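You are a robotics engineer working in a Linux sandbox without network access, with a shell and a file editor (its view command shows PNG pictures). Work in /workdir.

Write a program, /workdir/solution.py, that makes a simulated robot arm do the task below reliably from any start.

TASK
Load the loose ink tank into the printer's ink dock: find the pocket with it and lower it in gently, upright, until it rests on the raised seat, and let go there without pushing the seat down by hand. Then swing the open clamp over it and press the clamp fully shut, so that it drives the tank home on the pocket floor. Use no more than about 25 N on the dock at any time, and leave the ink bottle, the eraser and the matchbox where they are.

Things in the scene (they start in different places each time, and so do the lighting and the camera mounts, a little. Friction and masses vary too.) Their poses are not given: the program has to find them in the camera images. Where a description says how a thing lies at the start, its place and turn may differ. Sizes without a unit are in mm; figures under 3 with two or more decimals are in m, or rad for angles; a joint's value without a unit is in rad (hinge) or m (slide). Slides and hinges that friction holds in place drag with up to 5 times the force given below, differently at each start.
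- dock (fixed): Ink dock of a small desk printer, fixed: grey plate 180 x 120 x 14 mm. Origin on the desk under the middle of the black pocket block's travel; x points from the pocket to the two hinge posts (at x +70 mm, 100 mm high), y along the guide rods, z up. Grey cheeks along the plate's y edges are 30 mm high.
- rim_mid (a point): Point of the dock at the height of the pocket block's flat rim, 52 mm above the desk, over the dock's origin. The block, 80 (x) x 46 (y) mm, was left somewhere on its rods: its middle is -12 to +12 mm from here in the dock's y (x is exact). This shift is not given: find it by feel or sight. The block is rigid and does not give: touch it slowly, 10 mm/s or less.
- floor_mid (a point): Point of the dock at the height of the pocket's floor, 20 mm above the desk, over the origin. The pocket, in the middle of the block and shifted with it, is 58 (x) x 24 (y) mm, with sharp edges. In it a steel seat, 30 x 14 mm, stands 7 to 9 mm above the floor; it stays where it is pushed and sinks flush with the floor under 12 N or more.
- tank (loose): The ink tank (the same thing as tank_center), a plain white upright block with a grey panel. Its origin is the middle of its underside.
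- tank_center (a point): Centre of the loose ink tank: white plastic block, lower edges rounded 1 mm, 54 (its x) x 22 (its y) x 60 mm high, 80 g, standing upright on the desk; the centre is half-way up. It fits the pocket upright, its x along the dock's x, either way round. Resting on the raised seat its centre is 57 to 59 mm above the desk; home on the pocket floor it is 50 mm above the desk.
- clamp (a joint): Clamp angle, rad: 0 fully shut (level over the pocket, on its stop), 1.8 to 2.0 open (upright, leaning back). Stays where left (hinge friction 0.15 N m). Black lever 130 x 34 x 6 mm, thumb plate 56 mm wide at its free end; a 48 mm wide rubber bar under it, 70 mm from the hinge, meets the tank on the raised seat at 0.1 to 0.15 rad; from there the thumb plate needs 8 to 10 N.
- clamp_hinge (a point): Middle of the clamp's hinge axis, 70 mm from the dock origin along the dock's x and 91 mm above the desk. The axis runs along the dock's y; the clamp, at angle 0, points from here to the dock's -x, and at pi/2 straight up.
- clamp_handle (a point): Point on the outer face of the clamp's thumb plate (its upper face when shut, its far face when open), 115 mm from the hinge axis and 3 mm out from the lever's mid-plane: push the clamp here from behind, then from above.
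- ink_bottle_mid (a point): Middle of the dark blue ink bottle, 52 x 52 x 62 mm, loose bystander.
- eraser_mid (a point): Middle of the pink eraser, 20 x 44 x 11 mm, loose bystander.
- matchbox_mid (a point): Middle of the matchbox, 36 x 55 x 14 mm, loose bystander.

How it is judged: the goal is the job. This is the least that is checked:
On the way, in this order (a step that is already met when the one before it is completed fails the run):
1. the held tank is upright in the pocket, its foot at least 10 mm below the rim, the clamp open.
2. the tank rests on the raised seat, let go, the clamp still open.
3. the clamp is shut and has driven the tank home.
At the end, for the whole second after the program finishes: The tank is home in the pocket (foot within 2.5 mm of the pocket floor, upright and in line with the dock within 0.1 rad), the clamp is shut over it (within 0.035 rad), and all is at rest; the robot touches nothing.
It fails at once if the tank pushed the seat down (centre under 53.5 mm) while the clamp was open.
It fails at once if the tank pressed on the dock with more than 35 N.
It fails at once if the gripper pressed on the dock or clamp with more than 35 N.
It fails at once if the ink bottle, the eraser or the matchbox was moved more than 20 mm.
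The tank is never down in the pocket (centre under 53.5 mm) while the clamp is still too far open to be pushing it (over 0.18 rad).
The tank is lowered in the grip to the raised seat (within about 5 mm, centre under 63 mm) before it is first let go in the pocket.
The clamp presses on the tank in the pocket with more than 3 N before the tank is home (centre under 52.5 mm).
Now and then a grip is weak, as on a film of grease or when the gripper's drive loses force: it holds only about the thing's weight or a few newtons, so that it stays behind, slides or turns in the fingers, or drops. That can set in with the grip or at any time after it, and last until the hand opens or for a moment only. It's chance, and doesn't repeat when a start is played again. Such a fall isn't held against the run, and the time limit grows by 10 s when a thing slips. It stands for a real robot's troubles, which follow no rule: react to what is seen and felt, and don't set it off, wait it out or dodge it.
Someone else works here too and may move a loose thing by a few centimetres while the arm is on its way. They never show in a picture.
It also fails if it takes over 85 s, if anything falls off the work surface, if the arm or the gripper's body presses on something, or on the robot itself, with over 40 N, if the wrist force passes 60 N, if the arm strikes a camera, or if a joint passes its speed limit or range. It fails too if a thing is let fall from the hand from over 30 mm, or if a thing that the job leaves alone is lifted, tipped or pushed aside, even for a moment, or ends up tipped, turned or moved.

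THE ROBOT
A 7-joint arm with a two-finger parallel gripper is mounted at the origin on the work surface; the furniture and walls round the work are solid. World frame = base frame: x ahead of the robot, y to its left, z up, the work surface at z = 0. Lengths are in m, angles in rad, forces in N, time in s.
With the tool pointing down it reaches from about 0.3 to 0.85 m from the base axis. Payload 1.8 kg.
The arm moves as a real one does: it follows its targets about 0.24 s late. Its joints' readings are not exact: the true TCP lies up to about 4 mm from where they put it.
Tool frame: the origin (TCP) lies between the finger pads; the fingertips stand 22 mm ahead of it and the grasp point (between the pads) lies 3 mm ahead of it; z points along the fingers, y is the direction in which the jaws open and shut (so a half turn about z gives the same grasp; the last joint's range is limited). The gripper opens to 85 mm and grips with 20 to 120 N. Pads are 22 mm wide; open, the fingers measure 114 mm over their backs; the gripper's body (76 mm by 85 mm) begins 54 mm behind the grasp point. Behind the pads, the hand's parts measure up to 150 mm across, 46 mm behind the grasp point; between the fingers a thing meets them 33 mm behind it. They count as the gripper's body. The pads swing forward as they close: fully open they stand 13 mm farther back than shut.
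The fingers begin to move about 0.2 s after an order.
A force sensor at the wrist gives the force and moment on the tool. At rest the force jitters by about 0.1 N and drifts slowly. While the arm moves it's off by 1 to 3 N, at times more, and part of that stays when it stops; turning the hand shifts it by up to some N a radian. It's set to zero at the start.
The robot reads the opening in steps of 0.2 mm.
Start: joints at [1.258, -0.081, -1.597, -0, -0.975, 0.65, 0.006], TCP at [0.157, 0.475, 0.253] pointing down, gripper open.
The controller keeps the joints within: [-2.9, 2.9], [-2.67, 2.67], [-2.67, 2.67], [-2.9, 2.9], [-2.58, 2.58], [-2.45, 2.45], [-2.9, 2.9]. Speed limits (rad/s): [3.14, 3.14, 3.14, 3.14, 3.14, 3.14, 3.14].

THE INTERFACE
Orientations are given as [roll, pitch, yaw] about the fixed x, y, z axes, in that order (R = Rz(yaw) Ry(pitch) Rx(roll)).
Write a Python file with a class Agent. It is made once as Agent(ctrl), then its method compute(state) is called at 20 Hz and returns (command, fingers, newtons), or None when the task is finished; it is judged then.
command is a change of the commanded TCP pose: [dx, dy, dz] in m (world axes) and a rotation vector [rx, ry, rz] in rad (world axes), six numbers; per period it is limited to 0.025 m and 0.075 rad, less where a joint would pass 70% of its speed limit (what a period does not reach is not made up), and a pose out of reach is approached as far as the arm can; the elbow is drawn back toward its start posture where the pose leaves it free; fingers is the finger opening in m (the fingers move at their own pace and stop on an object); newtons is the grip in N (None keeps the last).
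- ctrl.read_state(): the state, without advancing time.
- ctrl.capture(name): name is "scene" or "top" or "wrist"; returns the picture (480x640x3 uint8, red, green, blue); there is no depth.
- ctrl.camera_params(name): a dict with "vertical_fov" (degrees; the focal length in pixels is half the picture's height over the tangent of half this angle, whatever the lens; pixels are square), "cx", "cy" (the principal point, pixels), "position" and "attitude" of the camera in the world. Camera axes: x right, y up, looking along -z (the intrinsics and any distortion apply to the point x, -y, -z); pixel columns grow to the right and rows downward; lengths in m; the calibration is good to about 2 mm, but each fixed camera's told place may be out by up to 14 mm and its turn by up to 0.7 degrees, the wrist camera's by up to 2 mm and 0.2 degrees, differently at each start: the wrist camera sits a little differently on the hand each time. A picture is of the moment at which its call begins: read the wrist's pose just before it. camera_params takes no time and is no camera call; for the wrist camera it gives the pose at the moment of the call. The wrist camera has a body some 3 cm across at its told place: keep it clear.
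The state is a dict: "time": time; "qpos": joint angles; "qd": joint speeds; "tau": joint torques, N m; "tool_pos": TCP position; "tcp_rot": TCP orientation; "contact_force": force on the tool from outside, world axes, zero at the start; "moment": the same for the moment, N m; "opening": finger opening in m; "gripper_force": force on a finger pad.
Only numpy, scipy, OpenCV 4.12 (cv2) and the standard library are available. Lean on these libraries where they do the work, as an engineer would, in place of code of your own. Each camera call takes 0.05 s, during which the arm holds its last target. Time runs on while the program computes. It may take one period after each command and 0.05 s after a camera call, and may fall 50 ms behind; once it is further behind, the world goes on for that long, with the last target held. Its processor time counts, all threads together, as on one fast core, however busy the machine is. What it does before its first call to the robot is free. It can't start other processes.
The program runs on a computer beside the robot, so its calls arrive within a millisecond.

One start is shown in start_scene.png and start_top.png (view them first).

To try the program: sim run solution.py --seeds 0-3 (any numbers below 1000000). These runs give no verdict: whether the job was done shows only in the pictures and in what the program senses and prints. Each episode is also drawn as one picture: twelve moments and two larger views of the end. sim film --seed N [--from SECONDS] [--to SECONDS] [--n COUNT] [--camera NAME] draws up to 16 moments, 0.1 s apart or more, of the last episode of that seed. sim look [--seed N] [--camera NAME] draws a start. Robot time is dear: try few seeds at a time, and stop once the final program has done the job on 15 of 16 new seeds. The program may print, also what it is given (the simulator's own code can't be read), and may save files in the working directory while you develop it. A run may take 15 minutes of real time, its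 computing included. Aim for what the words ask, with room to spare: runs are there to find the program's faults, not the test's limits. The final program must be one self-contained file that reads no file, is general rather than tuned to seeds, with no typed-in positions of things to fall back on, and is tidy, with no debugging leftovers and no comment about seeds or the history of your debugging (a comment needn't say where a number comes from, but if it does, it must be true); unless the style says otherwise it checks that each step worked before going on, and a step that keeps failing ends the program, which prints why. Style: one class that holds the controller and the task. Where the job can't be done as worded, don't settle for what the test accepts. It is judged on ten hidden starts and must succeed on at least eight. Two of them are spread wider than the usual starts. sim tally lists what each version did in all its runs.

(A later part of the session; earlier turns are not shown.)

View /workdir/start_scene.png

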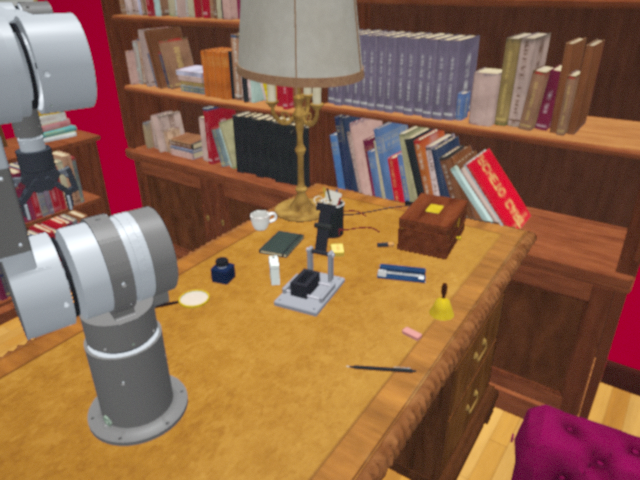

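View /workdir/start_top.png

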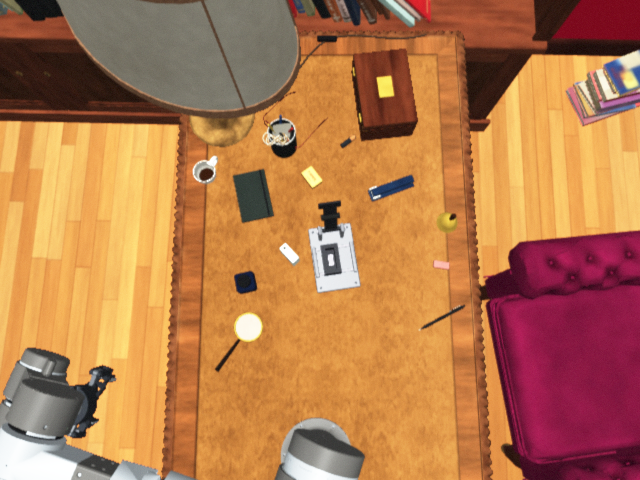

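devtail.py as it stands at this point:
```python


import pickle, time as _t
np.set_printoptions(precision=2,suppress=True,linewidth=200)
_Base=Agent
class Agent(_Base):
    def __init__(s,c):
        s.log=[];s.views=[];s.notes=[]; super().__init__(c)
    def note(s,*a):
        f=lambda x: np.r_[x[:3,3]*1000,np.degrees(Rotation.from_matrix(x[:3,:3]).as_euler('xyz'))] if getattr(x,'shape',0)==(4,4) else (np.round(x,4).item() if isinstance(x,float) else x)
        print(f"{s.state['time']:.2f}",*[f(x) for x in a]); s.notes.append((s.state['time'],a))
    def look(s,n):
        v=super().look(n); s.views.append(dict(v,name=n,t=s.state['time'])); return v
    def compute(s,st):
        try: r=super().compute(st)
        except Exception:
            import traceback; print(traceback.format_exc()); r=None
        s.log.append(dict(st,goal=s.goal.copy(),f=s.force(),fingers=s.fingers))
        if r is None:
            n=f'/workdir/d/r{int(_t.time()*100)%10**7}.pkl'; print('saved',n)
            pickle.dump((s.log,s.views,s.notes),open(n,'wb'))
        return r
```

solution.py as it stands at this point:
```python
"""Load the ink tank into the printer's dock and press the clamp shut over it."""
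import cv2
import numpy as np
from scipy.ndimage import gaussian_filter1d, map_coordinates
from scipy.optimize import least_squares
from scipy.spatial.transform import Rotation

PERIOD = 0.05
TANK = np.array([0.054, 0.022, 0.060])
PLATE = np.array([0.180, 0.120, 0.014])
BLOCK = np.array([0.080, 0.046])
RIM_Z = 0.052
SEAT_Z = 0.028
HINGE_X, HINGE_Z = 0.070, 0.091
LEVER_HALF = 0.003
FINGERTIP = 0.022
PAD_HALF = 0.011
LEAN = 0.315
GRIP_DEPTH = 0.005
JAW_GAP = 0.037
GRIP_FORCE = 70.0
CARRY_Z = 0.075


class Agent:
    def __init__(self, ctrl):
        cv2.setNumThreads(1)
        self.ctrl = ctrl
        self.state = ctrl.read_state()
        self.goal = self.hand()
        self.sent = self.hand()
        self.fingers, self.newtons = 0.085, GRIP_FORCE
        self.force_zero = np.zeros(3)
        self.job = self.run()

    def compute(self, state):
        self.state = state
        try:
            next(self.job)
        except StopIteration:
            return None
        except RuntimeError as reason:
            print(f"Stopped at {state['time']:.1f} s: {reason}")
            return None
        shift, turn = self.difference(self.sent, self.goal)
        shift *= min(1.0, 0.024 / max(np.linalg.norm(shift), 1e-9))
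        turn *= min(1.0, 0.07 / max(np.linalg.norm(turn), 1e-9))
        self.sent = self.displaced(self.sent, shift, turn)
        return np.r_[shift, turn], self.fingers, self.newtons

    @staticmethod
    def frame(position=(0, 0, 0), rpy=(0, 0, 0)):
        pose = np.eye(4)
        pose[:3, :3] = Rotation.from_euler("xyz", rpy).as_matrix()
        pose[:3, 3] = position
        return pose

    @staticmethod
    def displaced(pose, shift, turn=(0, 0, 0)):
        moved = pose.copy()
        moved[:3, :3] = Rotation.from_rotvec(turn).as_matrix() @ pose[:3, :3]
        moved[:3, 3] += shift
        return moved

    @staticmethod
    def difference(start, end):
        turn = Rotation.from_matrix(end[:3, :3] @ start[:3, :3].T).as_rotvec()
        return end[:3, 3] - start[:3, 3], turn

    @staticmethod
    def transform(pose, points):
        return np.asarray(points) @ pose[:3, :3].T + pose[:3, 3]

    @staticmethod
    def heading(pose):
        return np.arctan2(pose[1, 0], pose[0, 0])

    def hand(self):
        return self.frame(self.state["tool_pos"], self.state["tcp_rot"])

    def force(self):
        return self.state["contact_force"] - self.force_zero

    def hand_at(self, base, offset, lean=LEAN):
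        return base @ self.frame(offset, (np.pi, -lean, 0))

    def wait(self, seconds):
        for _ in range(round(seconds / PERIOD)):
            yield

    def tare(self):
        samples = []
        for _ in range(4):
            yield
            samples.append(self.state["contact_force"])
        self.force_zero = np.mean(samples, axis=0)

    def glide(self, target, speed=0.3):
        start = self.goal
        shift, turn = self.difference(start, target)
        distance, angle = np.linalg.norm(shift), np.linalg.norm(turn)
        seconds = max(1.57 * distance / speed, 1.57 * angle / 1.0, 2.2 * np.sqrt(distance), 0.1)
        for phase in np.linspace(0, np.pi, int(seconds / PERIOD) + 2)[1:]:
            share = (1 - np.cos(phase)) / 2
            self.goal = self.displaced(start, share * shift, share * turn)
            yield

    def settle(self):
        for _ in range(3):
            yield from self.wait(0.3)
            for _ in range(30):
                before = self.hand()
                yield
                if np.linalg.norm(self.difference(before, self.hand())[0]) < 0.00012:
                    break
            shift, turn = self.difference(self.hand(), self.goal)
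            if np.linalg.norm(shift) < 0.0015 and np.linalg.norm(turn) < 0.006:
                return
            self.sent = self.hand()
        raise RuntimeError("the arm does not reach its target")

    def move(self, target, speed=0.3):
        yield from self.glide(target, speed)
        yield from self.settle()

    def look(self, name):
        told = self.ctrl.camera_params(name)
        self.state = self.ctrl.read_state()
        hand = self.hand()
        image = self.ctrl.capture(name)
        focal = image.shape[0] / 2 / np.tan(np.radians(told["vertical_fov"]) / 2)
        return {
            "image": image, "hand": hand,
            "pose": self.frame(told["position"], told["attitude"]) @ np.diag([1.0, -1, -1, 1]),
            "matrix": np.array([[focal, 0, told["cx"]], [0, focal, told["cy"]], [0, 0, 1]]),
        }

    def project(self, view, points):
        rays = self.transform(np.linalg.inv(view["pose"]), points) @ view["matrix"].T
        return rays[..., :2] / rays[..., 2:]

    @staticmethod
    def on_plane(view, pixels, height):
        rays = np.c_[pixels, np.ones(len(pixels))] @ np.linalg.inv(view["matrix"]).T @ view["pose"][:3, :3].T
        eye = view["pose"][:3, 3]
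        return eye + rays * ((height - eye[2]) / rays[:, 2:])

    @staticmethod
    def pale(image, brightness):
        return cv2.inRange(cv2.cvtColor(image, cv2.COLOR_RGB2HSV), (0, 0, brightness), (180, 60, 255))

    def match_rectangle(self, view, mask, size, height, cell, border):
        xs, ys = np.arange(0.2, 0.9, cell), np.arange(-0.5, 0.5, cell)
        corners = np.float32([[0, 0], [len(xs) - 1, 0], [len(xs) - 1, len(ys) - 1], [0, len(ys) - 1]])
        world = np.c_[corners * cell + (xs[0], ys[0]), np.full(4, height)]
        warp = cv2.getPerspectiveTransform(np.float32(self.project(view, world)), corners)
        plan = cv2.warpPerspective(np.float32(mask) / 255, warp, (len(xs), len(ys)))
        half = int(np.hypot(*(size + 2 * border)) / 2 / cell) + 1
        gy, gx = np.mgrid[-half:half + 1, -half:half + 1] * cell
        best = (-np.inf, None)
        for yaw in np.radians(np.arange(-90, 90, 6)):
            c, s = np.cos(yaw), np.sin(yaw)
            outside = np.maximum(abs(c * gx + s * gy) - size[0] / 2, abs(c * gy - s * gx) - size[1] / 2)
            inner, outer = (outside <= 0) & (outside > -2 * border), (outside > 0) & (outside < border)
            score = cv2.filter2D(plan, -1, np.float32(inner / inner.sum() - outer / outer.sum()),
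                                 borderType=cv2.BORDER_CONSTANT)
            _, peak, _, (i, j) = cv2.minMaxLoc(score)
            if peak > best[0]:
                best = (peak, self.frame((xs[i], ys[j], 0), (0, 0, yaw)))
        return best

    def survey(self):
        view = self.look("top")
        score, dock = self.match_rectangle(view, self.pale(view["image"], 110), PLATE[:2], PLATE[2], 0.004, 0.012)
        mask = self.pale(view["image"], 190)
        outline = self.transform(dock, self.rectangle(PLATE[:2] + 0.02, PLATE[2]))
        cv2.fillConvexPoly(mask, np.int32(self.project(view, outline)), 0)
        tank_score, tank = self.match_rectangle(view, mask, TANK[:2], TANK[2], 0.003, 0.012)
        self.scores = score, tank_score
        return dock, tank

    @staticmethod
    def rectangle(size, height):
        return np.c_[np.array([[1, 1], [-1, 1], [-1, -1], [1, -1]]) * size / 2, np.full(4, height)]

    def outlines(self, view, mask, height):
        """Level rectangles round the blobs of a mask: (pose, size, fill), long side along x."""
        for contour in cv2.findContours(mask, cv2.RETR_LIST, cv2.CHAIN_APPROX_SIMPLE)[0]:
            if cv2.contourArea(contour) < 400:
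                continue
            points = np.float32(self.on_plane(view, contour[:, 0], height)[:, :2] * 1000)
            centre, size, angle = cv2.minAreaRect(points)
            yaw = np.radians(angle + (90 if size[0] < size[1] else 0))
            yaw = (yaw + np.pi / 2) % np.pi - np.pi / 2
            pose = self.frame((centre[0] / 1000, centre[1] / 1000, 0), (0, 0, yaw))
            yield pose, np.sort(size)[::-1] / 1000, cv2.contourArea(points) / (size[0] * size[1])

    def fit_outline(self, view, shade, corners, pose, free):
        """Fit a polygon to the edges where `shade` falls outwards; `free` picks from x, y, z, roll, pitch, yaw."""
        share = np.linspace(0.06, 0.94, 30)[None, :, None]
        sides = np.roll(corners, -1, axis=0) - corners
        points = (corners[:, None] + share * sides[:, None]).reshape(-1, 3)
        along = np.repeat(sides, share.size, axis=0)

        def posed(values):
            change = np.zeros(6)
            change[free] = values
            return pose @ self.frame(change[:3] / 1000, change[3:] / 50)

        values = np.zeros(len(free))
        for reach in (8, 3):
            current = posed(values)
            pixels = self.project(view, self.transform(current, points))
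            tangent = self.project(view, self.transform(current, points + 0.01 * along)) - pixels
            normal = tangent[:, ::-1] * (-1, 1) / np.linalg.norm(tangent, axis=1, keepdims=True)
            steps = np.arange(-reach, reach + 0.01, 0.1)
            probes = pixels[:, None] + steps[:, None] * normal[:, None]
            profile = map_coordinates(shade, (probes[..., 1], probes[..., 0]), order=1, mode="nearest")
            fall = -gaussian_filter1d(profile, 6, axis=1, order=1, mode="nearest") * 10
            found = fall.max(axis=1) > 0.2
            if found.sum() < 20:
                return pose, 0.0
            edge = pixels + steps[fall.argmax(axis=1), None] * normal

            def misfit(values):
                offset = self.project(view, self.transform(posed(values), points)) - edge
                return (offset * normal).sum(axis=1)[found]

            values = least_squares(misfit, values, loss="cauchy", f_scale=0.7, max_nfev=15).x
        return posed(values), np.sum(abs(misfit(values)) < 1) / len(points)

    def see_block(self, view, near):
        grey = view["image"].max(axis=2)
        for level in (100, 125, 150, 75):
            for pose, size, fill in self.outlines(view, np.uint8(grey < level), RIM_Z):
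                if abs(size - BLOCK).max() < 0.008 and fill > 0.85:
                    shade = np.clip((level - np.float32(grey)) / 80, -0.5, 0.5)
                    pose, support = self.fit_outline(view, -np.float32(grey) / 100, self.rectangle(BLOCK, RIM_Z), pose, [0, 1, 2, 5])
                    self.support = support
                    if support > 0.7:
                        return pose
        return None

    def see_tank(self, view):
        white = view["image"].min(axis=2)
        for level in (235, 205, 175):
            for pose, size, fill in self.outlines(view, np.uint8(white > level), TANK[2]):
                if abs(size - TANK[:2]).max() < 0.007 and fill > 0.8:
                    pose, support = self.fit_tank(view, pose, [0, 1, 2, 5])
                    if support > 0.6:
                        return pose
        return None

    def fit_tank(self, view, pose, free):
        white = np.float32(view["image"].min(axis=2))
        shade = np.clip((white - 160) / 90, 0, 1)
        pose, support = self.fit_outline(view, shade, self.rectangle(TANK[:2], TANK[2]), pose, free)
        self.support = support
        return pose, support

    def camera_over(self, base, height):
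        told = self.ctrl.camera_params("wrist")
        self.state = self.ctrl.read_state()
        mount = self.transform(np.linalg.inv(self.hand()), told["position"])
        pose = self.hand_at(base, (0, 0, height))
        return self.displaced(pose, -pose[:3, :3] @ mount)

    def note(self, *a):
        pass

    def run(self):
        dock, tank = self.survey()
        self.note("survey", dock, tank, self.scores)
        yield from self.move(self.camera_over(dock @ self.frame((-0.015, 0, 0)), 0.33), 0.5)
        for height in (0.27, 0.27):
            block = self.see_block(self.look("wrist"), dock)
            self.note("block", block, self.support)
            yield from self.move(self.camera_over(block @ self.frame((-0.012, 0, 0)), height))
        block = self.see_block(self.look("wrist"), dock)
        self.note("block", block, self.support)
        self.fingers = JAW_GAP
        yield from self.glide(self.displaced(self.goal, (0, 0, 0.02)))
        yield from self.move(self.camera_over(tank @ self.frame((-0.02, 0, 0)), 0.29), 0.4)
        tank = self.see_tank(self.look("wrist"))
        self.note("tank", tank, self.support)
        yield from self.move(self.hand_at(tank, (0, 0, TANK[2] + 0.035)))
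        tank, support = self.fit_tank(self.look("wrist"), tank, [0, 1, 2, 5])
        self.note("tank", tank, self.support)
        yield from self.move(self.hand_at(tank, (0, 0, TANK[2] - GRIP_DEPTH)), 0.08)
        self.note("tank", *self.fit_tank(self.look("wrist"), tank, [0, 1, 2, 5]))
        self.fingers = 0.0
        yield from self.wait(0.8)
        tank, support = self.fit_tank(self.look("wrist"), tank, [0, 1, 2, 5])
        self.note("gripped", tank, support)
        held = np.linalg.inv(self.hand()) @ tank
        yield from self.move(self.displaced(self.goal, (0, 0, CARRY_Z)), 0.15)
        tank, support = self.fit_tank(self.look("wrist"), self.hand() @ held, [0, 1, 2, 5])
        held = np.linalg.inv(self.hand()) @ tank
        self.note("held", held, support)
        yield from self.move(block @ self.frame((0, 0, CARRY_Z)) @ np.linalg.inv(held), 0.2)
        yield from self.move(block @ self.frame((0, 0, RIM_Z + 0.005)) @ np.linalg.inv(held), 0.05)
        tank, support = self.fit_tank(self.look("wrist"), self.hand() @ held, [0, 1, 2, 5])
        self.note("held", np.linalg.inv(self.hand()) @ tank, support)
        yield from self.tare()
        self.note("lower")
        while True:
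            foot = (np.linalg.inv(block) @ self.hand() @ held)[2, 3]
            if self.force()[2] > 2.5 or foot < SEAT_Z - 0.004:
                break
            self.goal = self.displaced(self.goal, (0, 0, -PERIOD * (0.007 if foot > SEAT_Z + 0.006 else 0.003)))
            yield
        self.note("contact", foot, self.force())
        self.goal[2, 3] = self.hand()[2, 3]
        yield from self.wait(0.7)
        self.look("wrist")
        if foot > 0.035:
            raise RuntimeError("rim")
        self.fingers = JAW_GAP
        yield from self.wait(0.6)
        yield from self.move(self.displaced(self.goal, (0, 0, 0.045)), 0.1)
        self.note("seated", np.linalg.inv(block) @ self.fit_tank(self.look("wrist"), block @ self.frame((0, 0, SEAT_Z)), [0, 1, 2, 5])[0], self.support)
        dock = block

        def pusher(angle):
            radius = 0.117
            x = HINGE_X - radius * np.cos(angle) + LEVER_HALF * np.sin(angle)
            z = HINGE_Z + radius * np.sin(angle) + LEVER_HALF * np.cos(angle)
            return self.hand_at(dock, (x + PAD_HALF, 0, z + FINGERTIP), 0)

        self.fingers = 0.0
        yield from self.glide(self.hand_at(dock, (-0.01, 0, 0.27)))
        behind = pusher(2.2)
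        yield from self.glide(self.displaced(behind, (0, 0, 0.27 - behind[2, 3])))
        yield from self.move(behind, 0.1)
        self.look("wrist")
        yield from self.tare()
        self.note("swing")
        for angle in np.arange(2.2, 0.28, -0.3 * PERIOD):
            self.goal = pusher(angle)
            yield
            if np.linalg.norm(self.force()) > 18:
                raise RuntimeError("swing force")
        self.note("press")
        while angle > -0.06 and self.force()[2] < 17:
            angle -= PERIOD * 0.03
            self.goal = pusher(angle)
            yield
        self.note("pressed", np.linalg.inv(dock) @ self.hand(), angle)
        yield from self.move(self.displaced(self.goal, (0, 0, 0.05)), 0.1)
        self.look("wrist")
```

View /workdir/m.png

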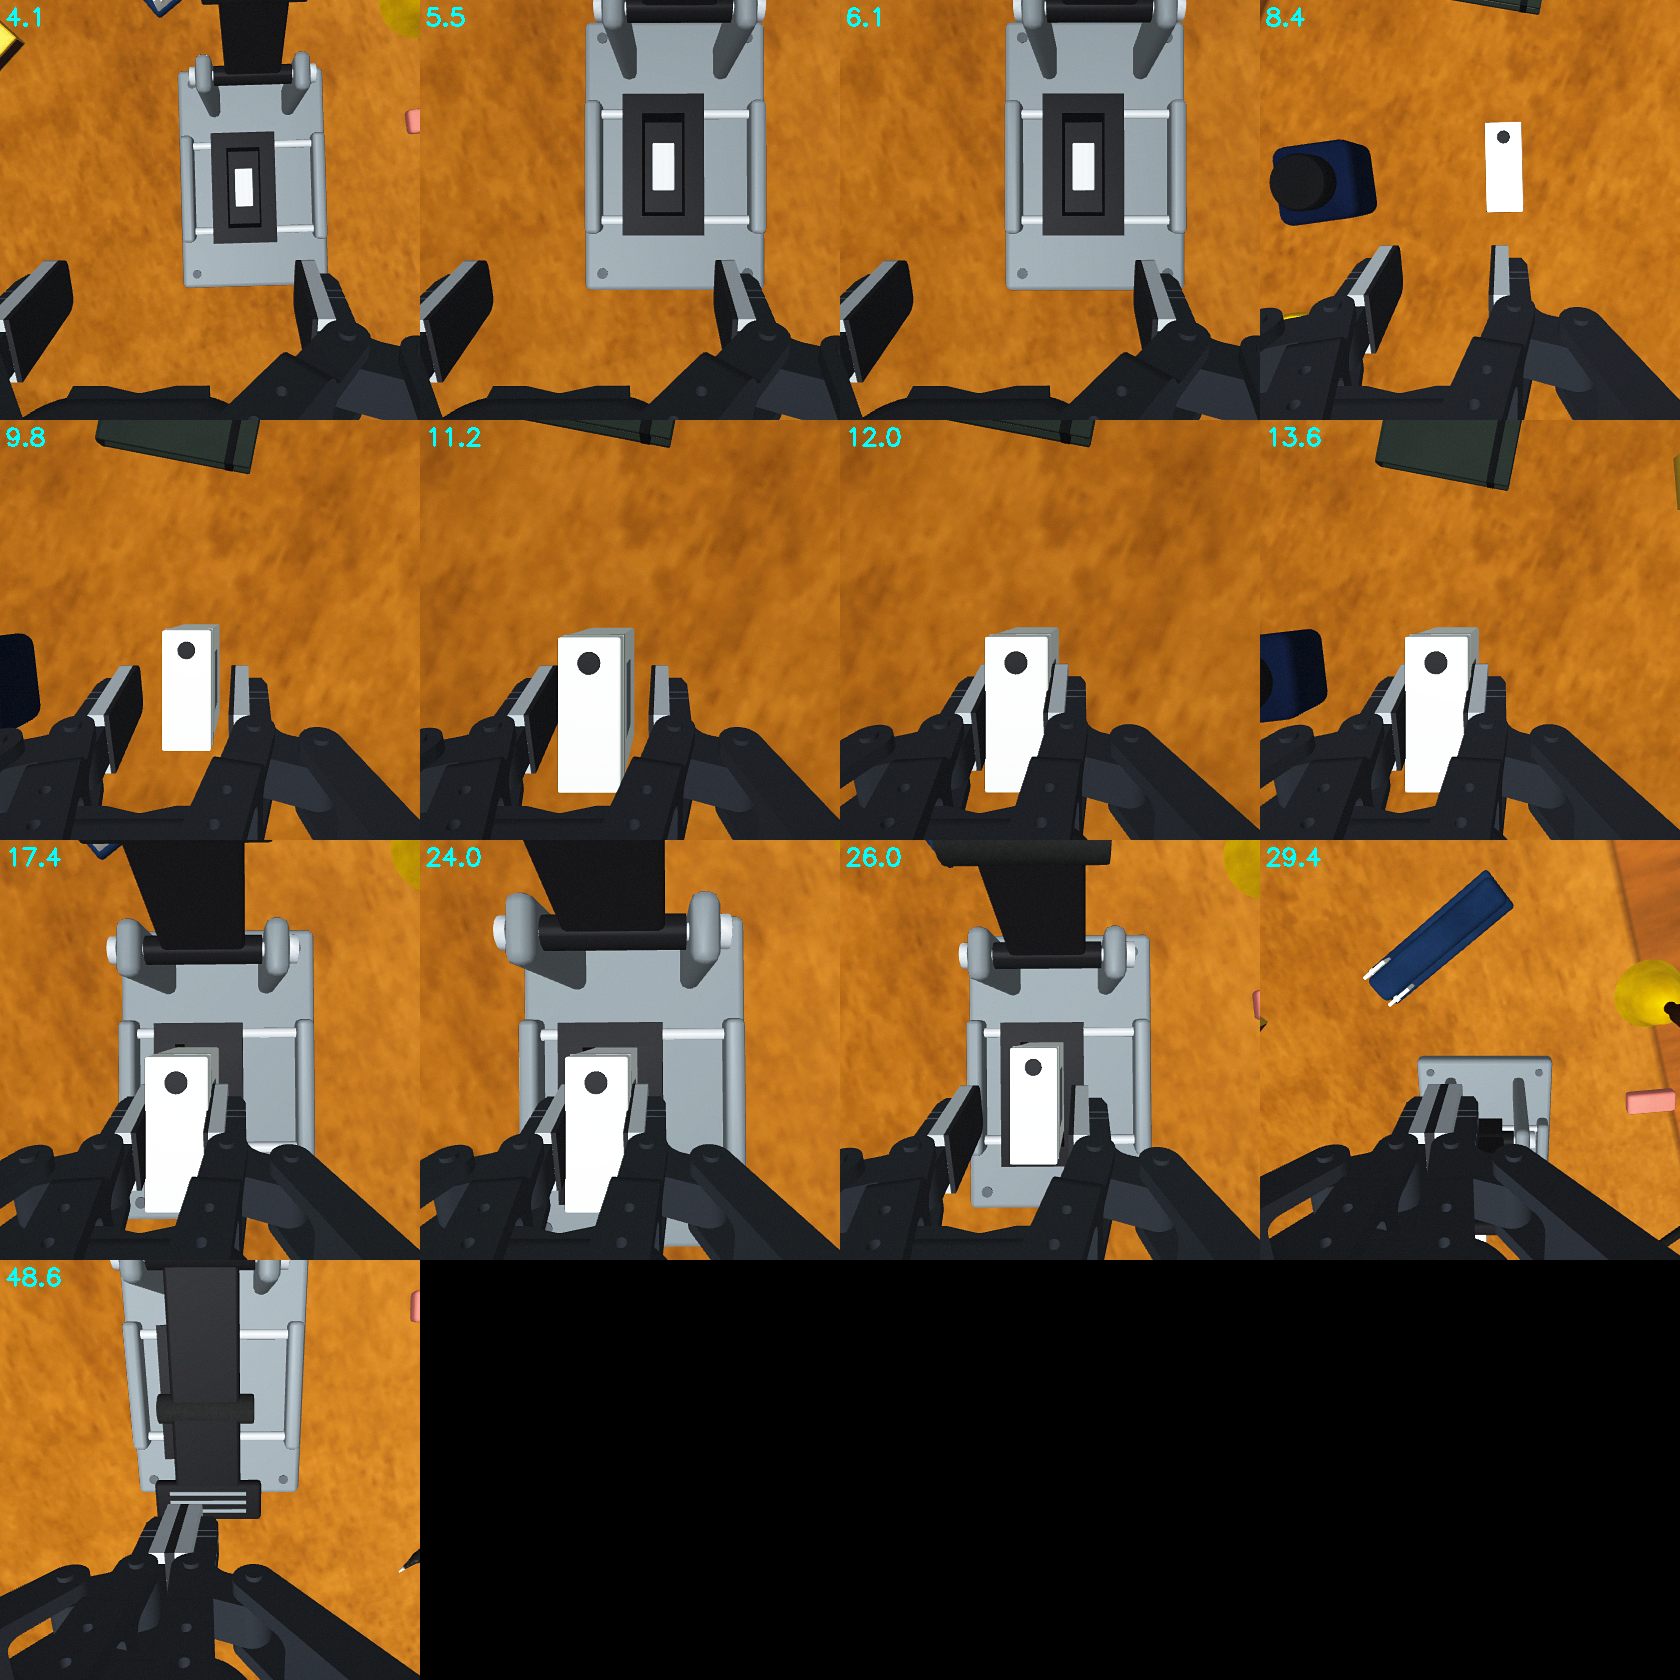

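```bash
cd /workdir; cat > solution.py <<'E'
"""Load the ink tank into the printer's dock and press the clamp shut over it.

The top camera gives the rough places of the dock and the tank. The wrist camera then measures
the pocket block and the tank in the fingers from the same hand attitude, so that its mounting
error cancels. The seat and the clamp's stop are found by touch.

Poses are 4 x 4 matrices. Steps are generators that yield once per control period.
"""
import cv2
import numpy as np
from scipy.ndimage import gaussian_filter1d, map_coordinates
from scipy.optimize import least_squares
from scipy.spatial.transform import Rotation

PERIOD = 0.05

# The things (m). Heights are above the desk.
TANK = np.array([0.054, 0.022, 0.060])
PLATE = np.array([0.180, 0.120, 0.014])
BLOCK = np.array([0.080, 0.046, 0.052])
RIM_Z = BLOCK[2]
SEAT_Z = 0.028
HINGE_X, HINGE_Z = 0.070, 0.091
LEVER_HALF_THICKNESS = 0.003

# The hand (m).
FINGERTIP = 0.022
PAD_HALF_WIDTH = 0.011

# Handling the tank.
LEAN = 0.315            # rad; leaning back keeps the wrist camera off the clamp and looking down
GRIP = (-0.002, 0, TANK[2] - 0.004)     # the TCP in the tank's frame
JAW_GAP = 0.037         # narrow, as other things may stand close to the tank
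GRIP_FORCE = 70.0
CARRY_Z = 0.080         # height of the tank's foot on the way
TOUCH_FORCE = 1.3
SEARCH = np.array([(0, 0), (0, 1), (0, -1), (0, 2), (0, -2), (2.5, 0), (-2.5, 0)]) / 1000
ATTEMPTS = 4

# Shutting the clamp.
PUSH_RADIUS = 0.118     # from the hinge to the leading edge of the fingertips
BEHIND_CLAMP = 2.2      # rad
OVER_CLAMP_Z = 0.265
PRESS_FORCE = 19.0

X, Y, Z, ROLL, PITCH, YAW = range(6)


class Agent:
    def __init__(self, ctrl):
        cv2.setNumThreads(1)
        self.ctrl = ctrl
        self.state = ctrl.read_state()
        self.goal = self.hand()         # where the steps want the hand
        self.sent = self.hand()         # where the commands so far have put its target
        self.fingers = 0.085
        self.force_zero = np.zeros(3)
        camera = ctrl.camera_params("wrist")["position"]
        self.camera_mount = self.transform(np.linalg.inv(self.hand()), camera)
        self.block = None               # on the desk under the pocket's middle, axes as the dock's
        self.held = None                # the tank in the hand's frame, as it was gripped
        self.job = self.run()

    def compute(self, state):
        self.state = state
        try:
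            next(self.job)
        except StopIteration:
            return None
        except RuntimeError as reason:
            self.report(f"giving up: {reason}")
            return None
        shift, turn = self.difference(self.sent, self.goal)
        shift *= 0.024 / max(np.linalg.norm(shift), 0.024)
        turn *= 0.07 / max(np.linalg.norm(turn), 0.07)
        self.sent = self.displaced(self.sent, shift, turn)
        return np.r_[shift, turn], self.fingers, GRIP_FORCE

    def report(self, text):
        print(f"{self.state['time']:5.1f} s  {text}")

    # ---------------------------------------------------------------- the task

    def run(self):
        dock, tank = self.survey()
        yield from self.measure_block(dock)
        for _ in range(ATTEMPTS):
            tank = yield from self.find_tank(tank)
            if (yield from self.load(tank)):
                break
            tank = self.hand() @ np.linalg.inv(self.hand_at(np.eye(4), GRIP))
        else:
            raise RuntimeError(f"the tank is not on the seat after {ATTEMPTS} attempts")
        yield from self.shut_clamp()
        self.report("done")

    def measure_block(self, dock):
        """Locate the pocket block with the wrist camera, from high up and then from close by."""
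        target = self.camera_over(dock, 0.33)
        via = (self.goal[:3, 3] + target[:3, 3]) / 2 * (1.3, 1.3, 1)    # bow away from the base
        yield from self.glide(target, 0.45, via)
        yield from self.settle()
        for _ in range(ATTEMPTS):
            block = self.see_block(self.look("wrist"))
            if block is not None:
                if self.block is not None:
                    self.block = block
                    return
                self.block = dock = block
            # Slightly askew, the block's edges cross the pixel grid and are located more finely.
            yield from self.move(self.camera_over(dock @ self.frame(rpy=(0, 0, 0.04)), 0.27))
        raise RuntimeError("the pocket block is not to be seen")

    def find_tank(self, near):
        """Look for the standing tank round `near` and hover over it until it is seen to stay put."""
        self.fingers = JAW_GAP
        near = self.frame((*near[:2, 3], 0), (0, 0, self.heading(near)))
        for back, height in ((0.01, 0.30), (0.06, 0.40)):
            yield from self.travel(self.camera_over(near @ self.frame((-back, 0, 0)), height), 0.4)
            tank = self.see_tank(self.look("wrist"))
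            for _ in range(ATTEMPTS):
                if tank is None:
                    break
                yield from self.move(self.displaced(self.hand_at(tank, GRIP), (0, 0, 0.042)), 0.2)
                before, tank = tank, self.see_tank(self.look("wrist"))
                if tank is not None and self.alike(before, tank, 0.005, 0.06):
                    return tank
                self.report("the tank is not where it was")
            yield from self.glide(self.displaced(self.goal, (0, 0, 0.04)))
        raise RuntimeError("no upright tank is to be seen")

    def load(self, tank):
        """One attempt to get the tank onto the seat. Ends with the hand empty and raised."""
        lowered = False
        if (yield from self.grasp(tank)):
            if self.on_seat(tank) or (yield from self.carry()):
                lowered = yield from self.insert()
            if not lowered and self.holding():
                yield from self.put_back(tank)
        yield from self.let_go()
        if not lowered:
            return False
        tank = self.see_tank(self.look("wrist"))
        seated = tank is not None and self.on_seat(tank)
        self.report("the tank rests on the seat" if seated else "the tank is not on the seat")
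        return seated

    def grasp(self, tank):
        yield from self.tare()
        if not (yield from self.glide(self.hand_at(tank, GRIP), 0.05, stop=self.bumped)):
            self.report("the fingers met something beside the tank")
            return False
        yield from self.settle()
        self.fingers = 0.0
        yield from self.wait(0.65)
        tank, support = self.fit_tank(self.look("wrist"), tank, [X, Y, Z, YAW])
        if not self.holding() or self.state["gripper_force"] < GRIP_FORCE / 3 or support < 0.4:
            self.report("no firm grip on the tank")
            return False
        self.held = np.linalg.inv(self.hand()) @ tank
        return True

    def carry(self):
        """Lift the tank and bring it just over the pocket, checking the grip after each leg."""
        foot = (self.goal @ self.held)[2, 3]
        legs = [(self.displaced(self.goal, (0, 0, 0.012)), 0.04),
                (self.displaced(self.goal, (0, 0, CARRY_Z - foot)), 0.12),
                (self.holding_at((0, 0, CARRY_Z)), 0.16),
                (self.holding_at((0, 0, RIM_Z + 0.005)), 0.05)]
        for target, speed in legs:
            yield from self.travel(target, speed, stop=self.dropped)
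            if self.slipped(self.see_held()):
                self.report("the tank slipped in the fingers" if self.holding() else "the tank fell")
                return False
        return True

    def insert(self):
        """Lower the tank until it touches the seat; where it meets the rim, try to the side."""
        for offset in SEARCH:
            if offset.any():
                yield from self.move(self.holding_at((*offset, RIM_Z + 0.003)), 0.015)
            foot = yield from self.lower_in_pocket()
            tank = self.see_held()
            if tank is not None and self.on_seat(tank):
                return True
            if self.slipped(tank):
                self.report("the tank slipped on its way into the pocket")
                return False
            self.report(f"the tank caught {1000 * (foot - SEAT_Z):.0f} mm above the seat")
        return False

    def lower_in_pocket(self):
        """Sink until the tank bears on something, giving way to the pocket's walls."""
        yield from self.tare()
        while True:
            foot = (np.linalg.inv(self.block) @ self.hand() @ self.held)[2, 3]
            force = self.force()
            sideways = np.linalg.norm(force[:2])
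            touched = force[2] > TOUCH_FORCE + min(0.6 * sideways, 4.0)
            if touched or sideways > 12 or foot < SEAT_Z - 0.005 or self.dropped():
                break
            give = 0.0006 * force[:2] * max(0.0, 1 - 1.0 / max(sideways, 1e-6))
            speed = 0.006 if foot > SEAT_Z + 0.005 else 0.0025
            self.goal = self.displaced(self.goal, PERIOD * np.r_[give, -speed])
            yield
        self.goal[2, 3] = self.hand()[2, 3] + 0.0004
        yield from self.wait(0.2)
        return foot

    def put_back(self, place):
        """Stand the tank where it was picked up, for a fresh grip."""
        if self.on_seat(place):
            return
        target = self.hand_at(place, GRIP)
        if np.linalg.norm((target - self.goal)[:2, 3]) > 0.01:
            height = CARRY_Z + GRIP[2]
            for pose, speed in ((self.goal, 0.025), (target, 0.16)):
                yield from self.travel(self.displaced(pose, (0, 0, height - pose[2, 3])), speed,
                                       stop=self.dropped)
                if self.dropped():
                    return
        tank = self.see_held()
        if tank is None:
            clearance = self.goal[2, 3] - target[2, 3] - 0.03
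        else:
            clearance = self.transform(tank, self.rectangle(TANK, 0))[:, 2].min() - place[2, 3]
        if clearance > 0.005:
            yield from self.travel(self.displaced(self.goal, (0, 0, 0.005 - clearance)), 0.08,
                                   stop=self.dropped)
        yield from self.tare()
        while self.holding() and self.force()[2] < 2 and self.goal[2, 3] > target[2, 3] - 0.004:
            self.goal = self.displaced(self.goal, (0, 0, -0.008 * PERIOD))
            yield
        self.goal[2, 3] = self.hand()[2, 3]

    def let_go(self):
        self.fingers = JAW_GAP
        yield from self.wait(0.5)
        yield from self.move(self.displaced(self.goal, (0, 0, 0.045)), 0.08)

    def shut_clamp(self):
        """Reach over the clamp, swing it down with the shut fingers and press it onto its stop."""
        self.fingers = 0.0
        behind = self.pusher(BEHIND_CLAMP)
        yield from self.glide(self.hand_at(self.block, (-0.015, 0, OVER_CLAMP_Z), lean=0))
        yield from self.glide(self.displaced(behind, (0, 0, OVER_CLAMP_Z - behind[2, 3])), 0.2)
        yield from self.wait(0.2)
        yield from self.move(behind, 0.08)
        angle = BEHIND_CLAMP
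        for _ in range(2):
            yield from self.tare()
            while angle > -0.1 and np.linalg.norm(self.force()) < PRESS_FORCE:
                angle -= PERIOD * np.clip(1.5 * (angle - 0.16), 0.033, 0.33)
                self.goal = self.pusher(angle)
                yield
            pressed = np.linalg.norm(self.force()) >= PRESS_FORCE
            gap = self.hand()[2, 3] - self.pusher(0)[2, 3]
            self.report(f"pressed with {np.linalg.norm(self.force()):.0f} N, "
                        f"the thumb plate {1000 * gap:+.1f} mm from level")
            angle += 0.15
            yield from self.glide(self.pusher(angle))
            if pressed and abs(gap) < 0.004:
                yield from self.move(self.displaced(self.goal, (0, 0, 0.04)), 0.1)
                return
            yield from self.settle()
        raise RuntimeError("the clamp does not come down on its stop")

    # ---------------------------------------------------------------- checks

    def holding(self):
        return abs(self.state["opening"] - TANK[1]) < 0.005

    def dropped(self):
        return not self.holding()

    def bumped(self):
        return self.force()[2] > 6

    def slipped(self, tank):
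        if tank is None:
            return True
        top = self.frame((0, 0, TANK[2]))
        return not self.alike(self.hand() @ self.held @ top, tank @ top, 0.0025, 0.06)

    def on_seat(self, tank):
        x, y, z = self.transform(np.linalg.inv(self.block) @ tank, (0, 0, TANK[2]))
        askew = np.sin(self.heading(tank) - self.heading(self.block))
        return abs(x) < 0.006 and abs(y) < 0.003 and abs(askew) < 0.08 and -0.007 < z - TANK[2] - SEAT_Z < 0.004

    def alike(self, one, other, distance, angle):
        shift, turn = self.difference(one, other)
        return np.linalg.norm(shift) < distance and np.linalg.norm(turn) < angle

    # ---------------------------------------------------------------- hand poses

    def hand(self):
        return self.frame(self.state["tool_pos"], self.state["tcp_rot"])

    def hand_at(self, base, offset, lean=LEAN):
        """The hand pointing down at `offset` in `base`, its jaws along the base's y."""
        return base @ self.frame(offset, (np.pi, -lean, 0))

    def holding_at(self, foot):
        """The hand pose that holds the tank upright with its foot at `foot` in the block's frame."""
        return self.block @ self.frame(foot) @ np.linalg.inv(self.held)

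    def camera_over(self, base, height):
        """The hand pose that shows `base` just above the fingers in the wrist picture."""
        pose = self.hand_at(base, (-0.015, 0, height))
        return self.displaced(pose, -pose[:3, :3] @ self.camera_mount)

    def pusher(self, angle):
        """The hand pose with the fingertips on the thumb plate of the clamp at `angle`."""
        x = HINGE_X - PUSH_RADIUS * np.cos(angle) + LEVER_HALF_THICKNESS * np.sin(angle)
        z = HINGE_Z + PUSH_RADIUS * np.sin(angle) + LEVER_HALF_THICKNESS * np.cos(angle)
        return self.hand_at(self.block, (x + PAD_HALF_WIDTH, 0, z + FINGERTIP), lean=0)

    # ---------------------------------------------------------------- motion and force

    def force(self):
        return self.state["contact_force"] - self.force_zero

    def tare(self):
        samples = []
        for _ in range(4):
            yield
            samples.append(self.state["contact_force"])
        self.force_zero = np.mean(samples, axis=0)

    def wait(self, seconds):
        for _ in range(round(seconds / PERIOD)):
            yield

    def glide(self, target, speed=0.3, via=None, stop=None):
        """Ease the goal to `target`, on a curve drawn toward `via`. False if `stop` cut it short."""
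        start = self.goal
        shift, turn = self.difference(start, target)
        bow = np.zeros(3) if via is None else via - start[:3, 3] - shift / 2
        length = np.linalg.norm(shift) + np.linalg.norm(bow) / 2
        seconds = max(np.pi / 2 * length / speed, np.pi / 2 * np.linalg.norm(turn), 2.2 * np.sqrt(length))
        for phase in np.linspace(0, np.pi, int(seconds / PERIOD) + 2)[1:]:
            if stop is not None and stop():
                self.goal = self.hand()
                return False
            share = (1 - np.cos(phase)) / 2
            self.goal = self.displaced(start, share * shift + 2 * share * (1 - share) * bow, share * turn)
            yield
        return True

    def settle(self):
        """Wait for the arm to stand still, and make up what it has fallen short of the goal."""
        for _ in range(ATTEMPTS):
            yield from self.wait(0.3)
            for _ in range(30):
                before = self.hand()
                yield
                if self.alike(before, self.hand(), 0.00012, 0.001):
                    break
            if self.alike(self.hand(), self.goal, 0.002, 0.008):
                return
            self.sent = self.hand()
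        raise RuntimeError("the arm does not reach its target")

    def move(self, target, speed=0.3):
        yield from self.glide(target, speed)
        yield from self.settle()

    def travel(self, target, speed, stop=None):
        """Move between the dock and a place beside it, passing in front of the clamp."""
        ends = self.transform(np.linalg.inv(self.block), [self.goal[:3, 3], target[:3, 3]])
        inner, outer = ends[np.argsort(abs(ends[:, 1]))]
        via = None
        if outer[0] > max(inner[0], 0) + 0.01:
            via = self.transform(self.block, (inner[0], outer[1], ends[:, 2].mean()))
        yield from self.glide(target, speed, via, stop)
        yield from self.settle()

    # ---------------------------------------------------------------- vision

    def look(self, name):
        """A picture with its camera's pose (x right, y down, z ahead) and camera matrix."""
        self.state = self.ctrl.read_state()
        told = self.ctrl.camera_params(name)
        image = self.ctrl.capture(name)
        focal = image.shape[0] / 2 / np.tan(np.radians(told["vertical_fov"]) / 2)
        return {"image": image,
                "pose": self.frame(told["position"], told["attitude"]) @ np.diag([1, -1, -1, 1]),
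                "matrix": np.array([[focal, 0, told["cx"]], [0, focal, told["cy"]], [0, 0, 1]])}

    def survey(self):
        """Rough poses of the dock and the tank: the pale rectangles of their sizes, seen from above."""
        view = self.look("top")
        hsv = cv2.cvtColor(view["image"], cv2.COLOR_RGB2HSV)
        dock = self.match_rectangle(view, cv2.inRange(hsv, (0, 0, 110), (180, 60, 255)), PLATE, 0.004)
        if dock is None:
            raise RuntimeError("the top camera does not show the dock")
        white = cv2.inRange(hsv, (0, 0, 190), (180, 60, 255))
        plate = self.transform(dock, self.rectangle(PLATE + 0.02, PLATE[2]))
        cv2.fillConvexPoly(white, np.int32(self.project(view, plate)), 0)
        tank = self.match_rectangle(view, white, TANK, 0.003)
        if tank is None:
            raise RuntimeError("the top camera does not show the tank")
        return dock, tank

    def match_rectangle(self, view, mask, size, cell):
        """Search the arm's reach for the top of a box of `size` in `mask`; its x points ahead."""
        border = 0.012
        xs, ys = np.arange(0.2, 0.85, cell), np.arange(-0.5, 0.5, cell)
        corners = np.float32([[0, 0], [len(xs), 0], [len(xs), len(ys)], [0, len(ys)]])
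        world = np.c_[corners * cell + (xs[0], ys[0]), np.full(4, size[2])]
        warp = cv2.getPerspectiveTransform(np.float32(self.project(view, world)), corners)
        plan = cv2.warpPerspective(np.float32(mask > 0), warp, (len(xs), len(ys)))
        half = int(np.hypot(*(size[:2] / 2 + border)) / cell) + 1
        gy, gx = np.mgrid[-half:half + 1, -half:half + 1] * cell
        best, pose = 0.4, None
        for yaw in np.radians(np.arange(-90, 90, 6)):
            c, s = np.cos(yaw), np.sin(yaw)
            outside = np.maximum(abs(c * gx + s * gy) - size[0] / 2, abs(c * gy - s * gx) - size[1] / 2)
            inner = (outside <= 0) & (outside > -2 * border)
            outer = (outside > 0) & (outside < border)
            kernel = np.float32(inner / inner.sum() - outer / outer.sum())
            _, score, _, (i, j) = cv2.minMaxLoc(cv2.filter2D(plan, -1, kernel, borderType=cv2.BORDER_CONSTANT))
            if score > best:
                best, pose = score, self.frame((xs[i], ys[j], 0), (0, 0, yaw))
        return pose

    def see_block(self, view):
        grey = np.float32(view["image"].max(axis=2))
        for level in (100, 125, 150, 75):
            for pose in self.box_tops(view, grey < level, BLOCK):
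                if abs(pose[2, 3]) < 0.02:
                    pose, support = self.fit_top(view, -grey / 100, BLOCK, pose, [X, Y, Z, YAW])
                    if support > 0.7:
                        return pose
        return None

    def see_tank(self, view):
        """The tank standing upright on the desk or on the dock, or None."""
        white = view["image"].min(axis=2)
        for level in (235, 248, 205, 175):
            for pose in self.box_tops(view, white > level, TANK):
                if -0.02 < pose[2, 3] < RIM_Z + 0.02:
                    pose, support = self.fit_tank(view, pose, [X, Y, Z, YAW])
                    if support > 0.65:
                        return pose
        return None

    def see_held(self):
        """The tank between the fingers, where it can only slide and pitch, or None."""
        if self.dropped():
            return None
        view = self.look("wrist")
        fits = []
        for slide in np.arange(0, 0.026, 0.005):
            guess = self.displaced(self.hand() @ self.held, (0, 0, -slide))
            fits.append(self.fit_tank(view, guess, [X, Z, PITCH]))
            if fits[-1][1] > 0.6:
                break
        tank, support = max(fits, key=lambda fit: fit[1])
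        return tank if support > 0.4 else None

    def fit_tank(self, view, pose, free):
        shade = np.clip((np.float32(view["image"].min(axis=2)) - 160) / 90, 0, 1)
        return self.fit_top(view, shade, TANK, pose, free)

    def box_tops(self, view, mask, size):
        """Poses of the blobs that could be the top of a box of `size`; their scale gives their height."""
        eye = view["pose"][:3, 3]
        to_rays = view["pose"][:3, :3] @ np.linalg.inv(view["matrix"])
        for contour in cv2.findContours(np.uint8(mask), cv2.RETR_LIST, cv2.CHAIN_APPROX_SIMPLE)[0]:
            if cv2.contourArea(contour) < 400:
                continue
            rays = np.c_[contour[:, 0], np.ones(len(contour))] @ to_rays.T
            slopes = np.float32(rays[:, :2] / -rays[:, 2:])
            centre, sides, angle = cv2.minAreaRect(slopes)
            depth = size[0] / max(sides)
            if abs(depth * min(sides) - size[1]) > 0.004 or cv2.contourArea(slopes) < 0.75 * np.prod(sides):
                continue
            yaw = np.radians(angle + 90 * (sides[0] < sides[1]))
            yaw -= np.pi * round((yaw - self.heading(self.hand())) / np.pi)
            yield self.frame(eye + depth * np.r_[centre, -1] - (0, 0, size[2]), (0, 0, yaw))

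    def fit_top(self, view, shade, size, pose, free):
        """Refine the `free` coordinates of a box's pose so that `shade` falls off round its top.

        Returns the pose and the share of the outline that lies on such an edge.
        """
        corners = self.rectangle(size, size[2])
        sides = np.roll(corners, -1, axis=0) - corners
        shares = np.linspace(0.06, 0.94, 30)[:, None]
        points = np.vstack([corner + shares * side for corner, side in zip(corners, sides)])
        ahead = points + 0.01 * np.repeat(sides, len(shares), axis=0)
        top = self.frame((0, 0, size[2]))

        def posed(values):
            change = np.zeros(6)
            change[free] = values
            return pose @ top @ self.frame(change[:3] / 1000, change[3:] / 50) @ np.linalg.inv(top)

        def misfit(values):
            offset = self.project(view, self.transform(posed(values), points)) - edge
            return (offset * outward).sum(axis=1)[found]

        values = np.zeros(len(free))
        for reach in (10, 3):
            pixels = self.project(view, self.transform(posed(values), points))
            tangent = self.project(view, self.transform(posed(values), ahead)) - pixels
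            outward = tangent[:, ::-1] * (-1, 1) / np.linalg.norm(tangent, axis=1, keepdims=True)
            steps = np.linspace(-reach, reach, 20 * reach + 1)
            probes = pixels[:, None] + steps[:, None] * outward[:, None]
            profiles = map_coordinates(shade, (probes[..., 1], probes[..., 0]), order=1, mode="nearest")
            fall = -10 * gaussian_filter1d(profiles, 6, axis=1, order=1, mode="nearest")
            found = fall.max(axis=1) > 0.15
            if found.sum() < 20:
                return pose, 0.0
            edge = pixels + steps[fall.argmax(axis=1), None] * outward
            values = least_squares(misfit, values, loss="cauchy", f_scale=0.7, max_nfev=20).x
        return posed(values), np.sum(abs(misfit(values)) < 1) / len(points)

    def project(self, view, points):
        rays = self.transform(np.linalg.inv(view["pose"]), points) @ view["matrix"].T
        return rays[:, :2] / rays[:, 2:]

    # ---------------------------------------------------------------- geometry

    @staticmethod
    def frame(position=(0, 0, 0), rpy=(0, 0, 0)):
        pose = np.eye(4)
        pose[:3, :3] = Rotation.from_euler("xyz", rpy).as_matrix()
        pose[:3, 3] = position
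        return pose

    @staticmethod
    def displaced(pose, shift, turn=(0, 0, 0)):
        """`pose` shifted and turned about its own origin, both in world axes."""
        moved = pose.copy()
        moved[:3, :3] = Rotation.from_rotvec(turn).as_matrix() @ pose[:3, :3]
        moved[:3, 3] += shift
        return moved

    @staticmethod
    def difference(start, end):
        turn = Rotation.from_matrix(end[:3, :3] @ start[:3, :3].T).as_rotvec()
        return end[:3, 3] - start[:3, 3], turn

    @staticmethod
    def transform(pose, points):
        return np.asarray(points) @ pose[:3, :3].T + pose[:3, 3]

    @staticmethod
    def heading(pose):
        return np.arctan2(pose[1, 0], pose[0, 0])

    @staticmethod
    def rectangle(size, height):
        signs = np.array([[1, 1], [-1, 1], [-1, -1], [1, -1]])
        return np.c_[signs * size[:2] / 2, np.full(4, height)]
E
cat > devtail.py <<'E'


import pickle, time as _t
np.set_printoptions(precision=1,suppress=True,linewidth=200)
_Base=Agent
def _f(x):
    return None if x is None else np.r_[x[:3,3]*1000,np.degrees(Rotation.from_matrix(x[:3,:3]).as_euler('xyz'))]
class Agent(_Base):
    def __init__(s,c):
        s.log=[];s.views=[];s.notes=[];s.sup=0; super().__init__(c)
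    def note(s,*a): print(f"      {s.state['time']:.1f}",*a)
    def fit_top(s,*a):
        r=super().fit_top(*a); s.sup=round(float(r[1]),2); return r
    def see_block(s,v):
        r=super().see_block(v); s.note('block',_f(r),s.sup); return r
    def see_tank(s,v):
        r=super().see_tank(v); s.note('tank',None if r is None else _f(np.linalg.inv(s.block)@r),s.sup); return r
    def see_held(s):
        r=super().see_held(); T=s.frame((0,0,.06))
        s.note('held',None if r is None else _f(np.linalg.inv(s.hand()@s.held@T)@r@T),s.sup,round(s.state['gripper_force'])); return r
    def lower_in_pocket(s):
        k=len(s.log); r=yield from super().lower_in_pocket(); F=np.array([x['f'] for x in s.log[k+5:]]+[s.force()])
        s.note('lowered',round(r*1e3,1),'maxF',abs(F).max(0),'held y',round(s.held[1,3]*1e3,1)); return r
    def look(s,n):
        v=super().look(n); s.views.append(dict(v,name=n,t=s.state['time'],hand=s.hand(),held=s.held,block=s.block)); return v
    def compute(s,st):
        try: r=super().compute(st)
        except Exception:
            import traceback; print(traceback.format_exc()); r=None
        s.log.append(dict(st,goal=s.goal.copy(),f=s.force(),fingers=s.fingers))
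        if r is None:
            s.look('wrist'); q=np.array([x['qpos'] for x in s.log])
            print('joint margin',[round(float(x),2) for x in np.array([2.9,2.67,2.67,2.9,2.58,2.45,2.9])-abs(q).max(0)])
            n=f'/workdir/d/r{int(_t.time()*100)%10**7}.pkl'; print('saved',n)
            pickle.dump((s.log,s.views,s.notes),open(n,'wb'))
        return r
E
cat solution.py devtail.py > dev.py; sim run dev.py --seeds 1-3
```

```text
seed 1: ran (49.19 s, 0.09 s of it while the program computed)
  peaks (forces smoothed over 0.04 s; joint_speed as a share of its limit): {'wrist_N': 19.97, 'joint_speed': 0.35}
  printed:
          4.0 block [595.  -50.3  -1.    0.    0.   15.6] 1.0
          5.3 block [594.9 -50.1  -1.6   0.    0.   15.6] 1.0
          7.4 tank [-27.3 301.3  -1.9   0.    0.    3.8] 1.0
          9.0 tank [-28.3 301.7  -1.5   0.    0.    3.8] 1.0
          12.9 held [-0.  -0.  -0.1 -0.   0.4 -0. ] 0.72 68
          14.5 held [ 0.   0.   0.1  0.   0.1 -0. ] 0.72 68
          18.0 held [ 0.  -0.   0.2  0.  -0.1  0. ] 0.72 68
          19.3 held [ 0.   0.   0.2 -0.  -0.2  0. ] 0.72 68
          26.4 lowered 26.3 maxF [1.  0.4 2.3] held y 0.2
          26.4 held [ 0.  -0.   0.1 -0.   0.1 -0. ] 0.72 69
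          28.4 tank [ 0.2 -0.1 26.   0.   0.  -0.4] 1.0
     28.4 s  the tank rests on the seat
     46.3 s  pressed with 19 N, the thumb plate +0.1 mm from level
     47.8 s  done
    joint margin [1.64, 2.04, 0.56, 2.73, 1.59, 1.44, 2.34]
    saved /workdir/d/r2203755.pkl
seed 2: ran (49.94 s, 0.09 s of it while the program computed)
  peaks (forces smoothed over 0.04 s; joint_speed as a share of its limit): {'wrist_N': 20.82, 'joint_speed': 0.38}; upsets: ['tank was moved 19 mm at 6.3 s']
  printed:
          3.8 block [ 494.7 -100.6   -1.9    0.     0.   -14.1] 1.0
          5.2 block [ 494.6 -100.2   -1.9    0.     0.   -14. ] 1.0
          7.5 tank [-228.9  312.1   -1.7    0.     0.    40.6] 1.0
          9.1 tank [-229.9  311.9   -1.7    0.     0.    40.4] 1.0
          12.8 held [ 0.   0.  -0.1 -0.   0.4  0. ] 0.73 68
          14.5 held [ 0.   0.  -0.1 -0.   0.4  0. ] 0.73 68
          18.7 held [-0.   0.  -0.1 -0.   0.2  0. ] 0.7 68
          20.0 held [-0.1  0.   0.  -0.   1.1  0. ] 0.69 68
          27.1 lowered 26.6 maxF [1.6 0.3 3.4] held y 1.8
          27.1 held [-0.  -0.   0.1 -0.   1.1 -0. ] 0.7 69
          29.1 tank [ 1.   0.1 26.4  0.   0.  -0.5] 1.0
     29.1 s  the tank rests on the seat
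     47.0 s  pressed with 20 N, the thumb plate +0.5 mm from level
     48.6 s  done
    joint margin [1.64, 1.89, 0.33, 2.73, 1.48, 1.6, 2.33]
    saved /workdir/d/r2203891.pkl
seed 3: ran (50.6 s, 0.1 s of it while the program computed)
  peaks (forces smoothed over 0.04 s; joint_speed as a share of its limit): {'wrist_N': 20.86, 'joint_speed': 0.57}; upsets: ['tank was moved 25 mm at 1.3 s']
  printed:
          4.1 block [ 412.6 -111.3   -0.8    0.     0.     2.9] 1.0
          5.4 block [ 412.7 -110.9   -0.7    0.     0.     3. ] 1.0
          7.6 tank [ 41.1 346.9  -1.7   0.    0.   -6.5] 1.0
          9.0 tank [ 40.3 347.1  -2.3   0.    0.   -6.7] 1.0
          12.8 held [-0.   0.  -0.1 -0.   0.3  0. ] 0.72 68
          14.4 held [-0.   0.  -0.1 -0.   0.3  0. ] 0.72 68
          19.2 held [ 0.   0.   0.  -0.   0.1  0. ] 0.72 68
          20.5 held [-0.  -0.   0.1 -0.   1.  -0. ] 0.72 68
          27.6 lowered 26.2 maxF [1.  0.7 2.8] held y 1.5
          27.6 held [-0.  -0.   0.1  0.   0.8 -0. ] 0.72 69
          29.6 tank [-0.3  0.2 26.1  0.   0.  -0.2] 1.0
     29.6 s  the tank rests on the seat
     47.7 s  pressed with 20 N, the thumb plate -0.5 mm from level
     49.2 s  done
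    joint margin [1.64, 1.83, 0.3, 2.64, 1.4, 1.71, 1.95]
    saved /workdir/d/r2203837.pkl
seed 1 drawn, picture: /workdir/pics/film_7_1.png
seed 2 drawn, picture: /workdir/pics/film_7_2.png
seed 3 drawn, picture: /workdir/pics/film_7_3.png
3 run
```

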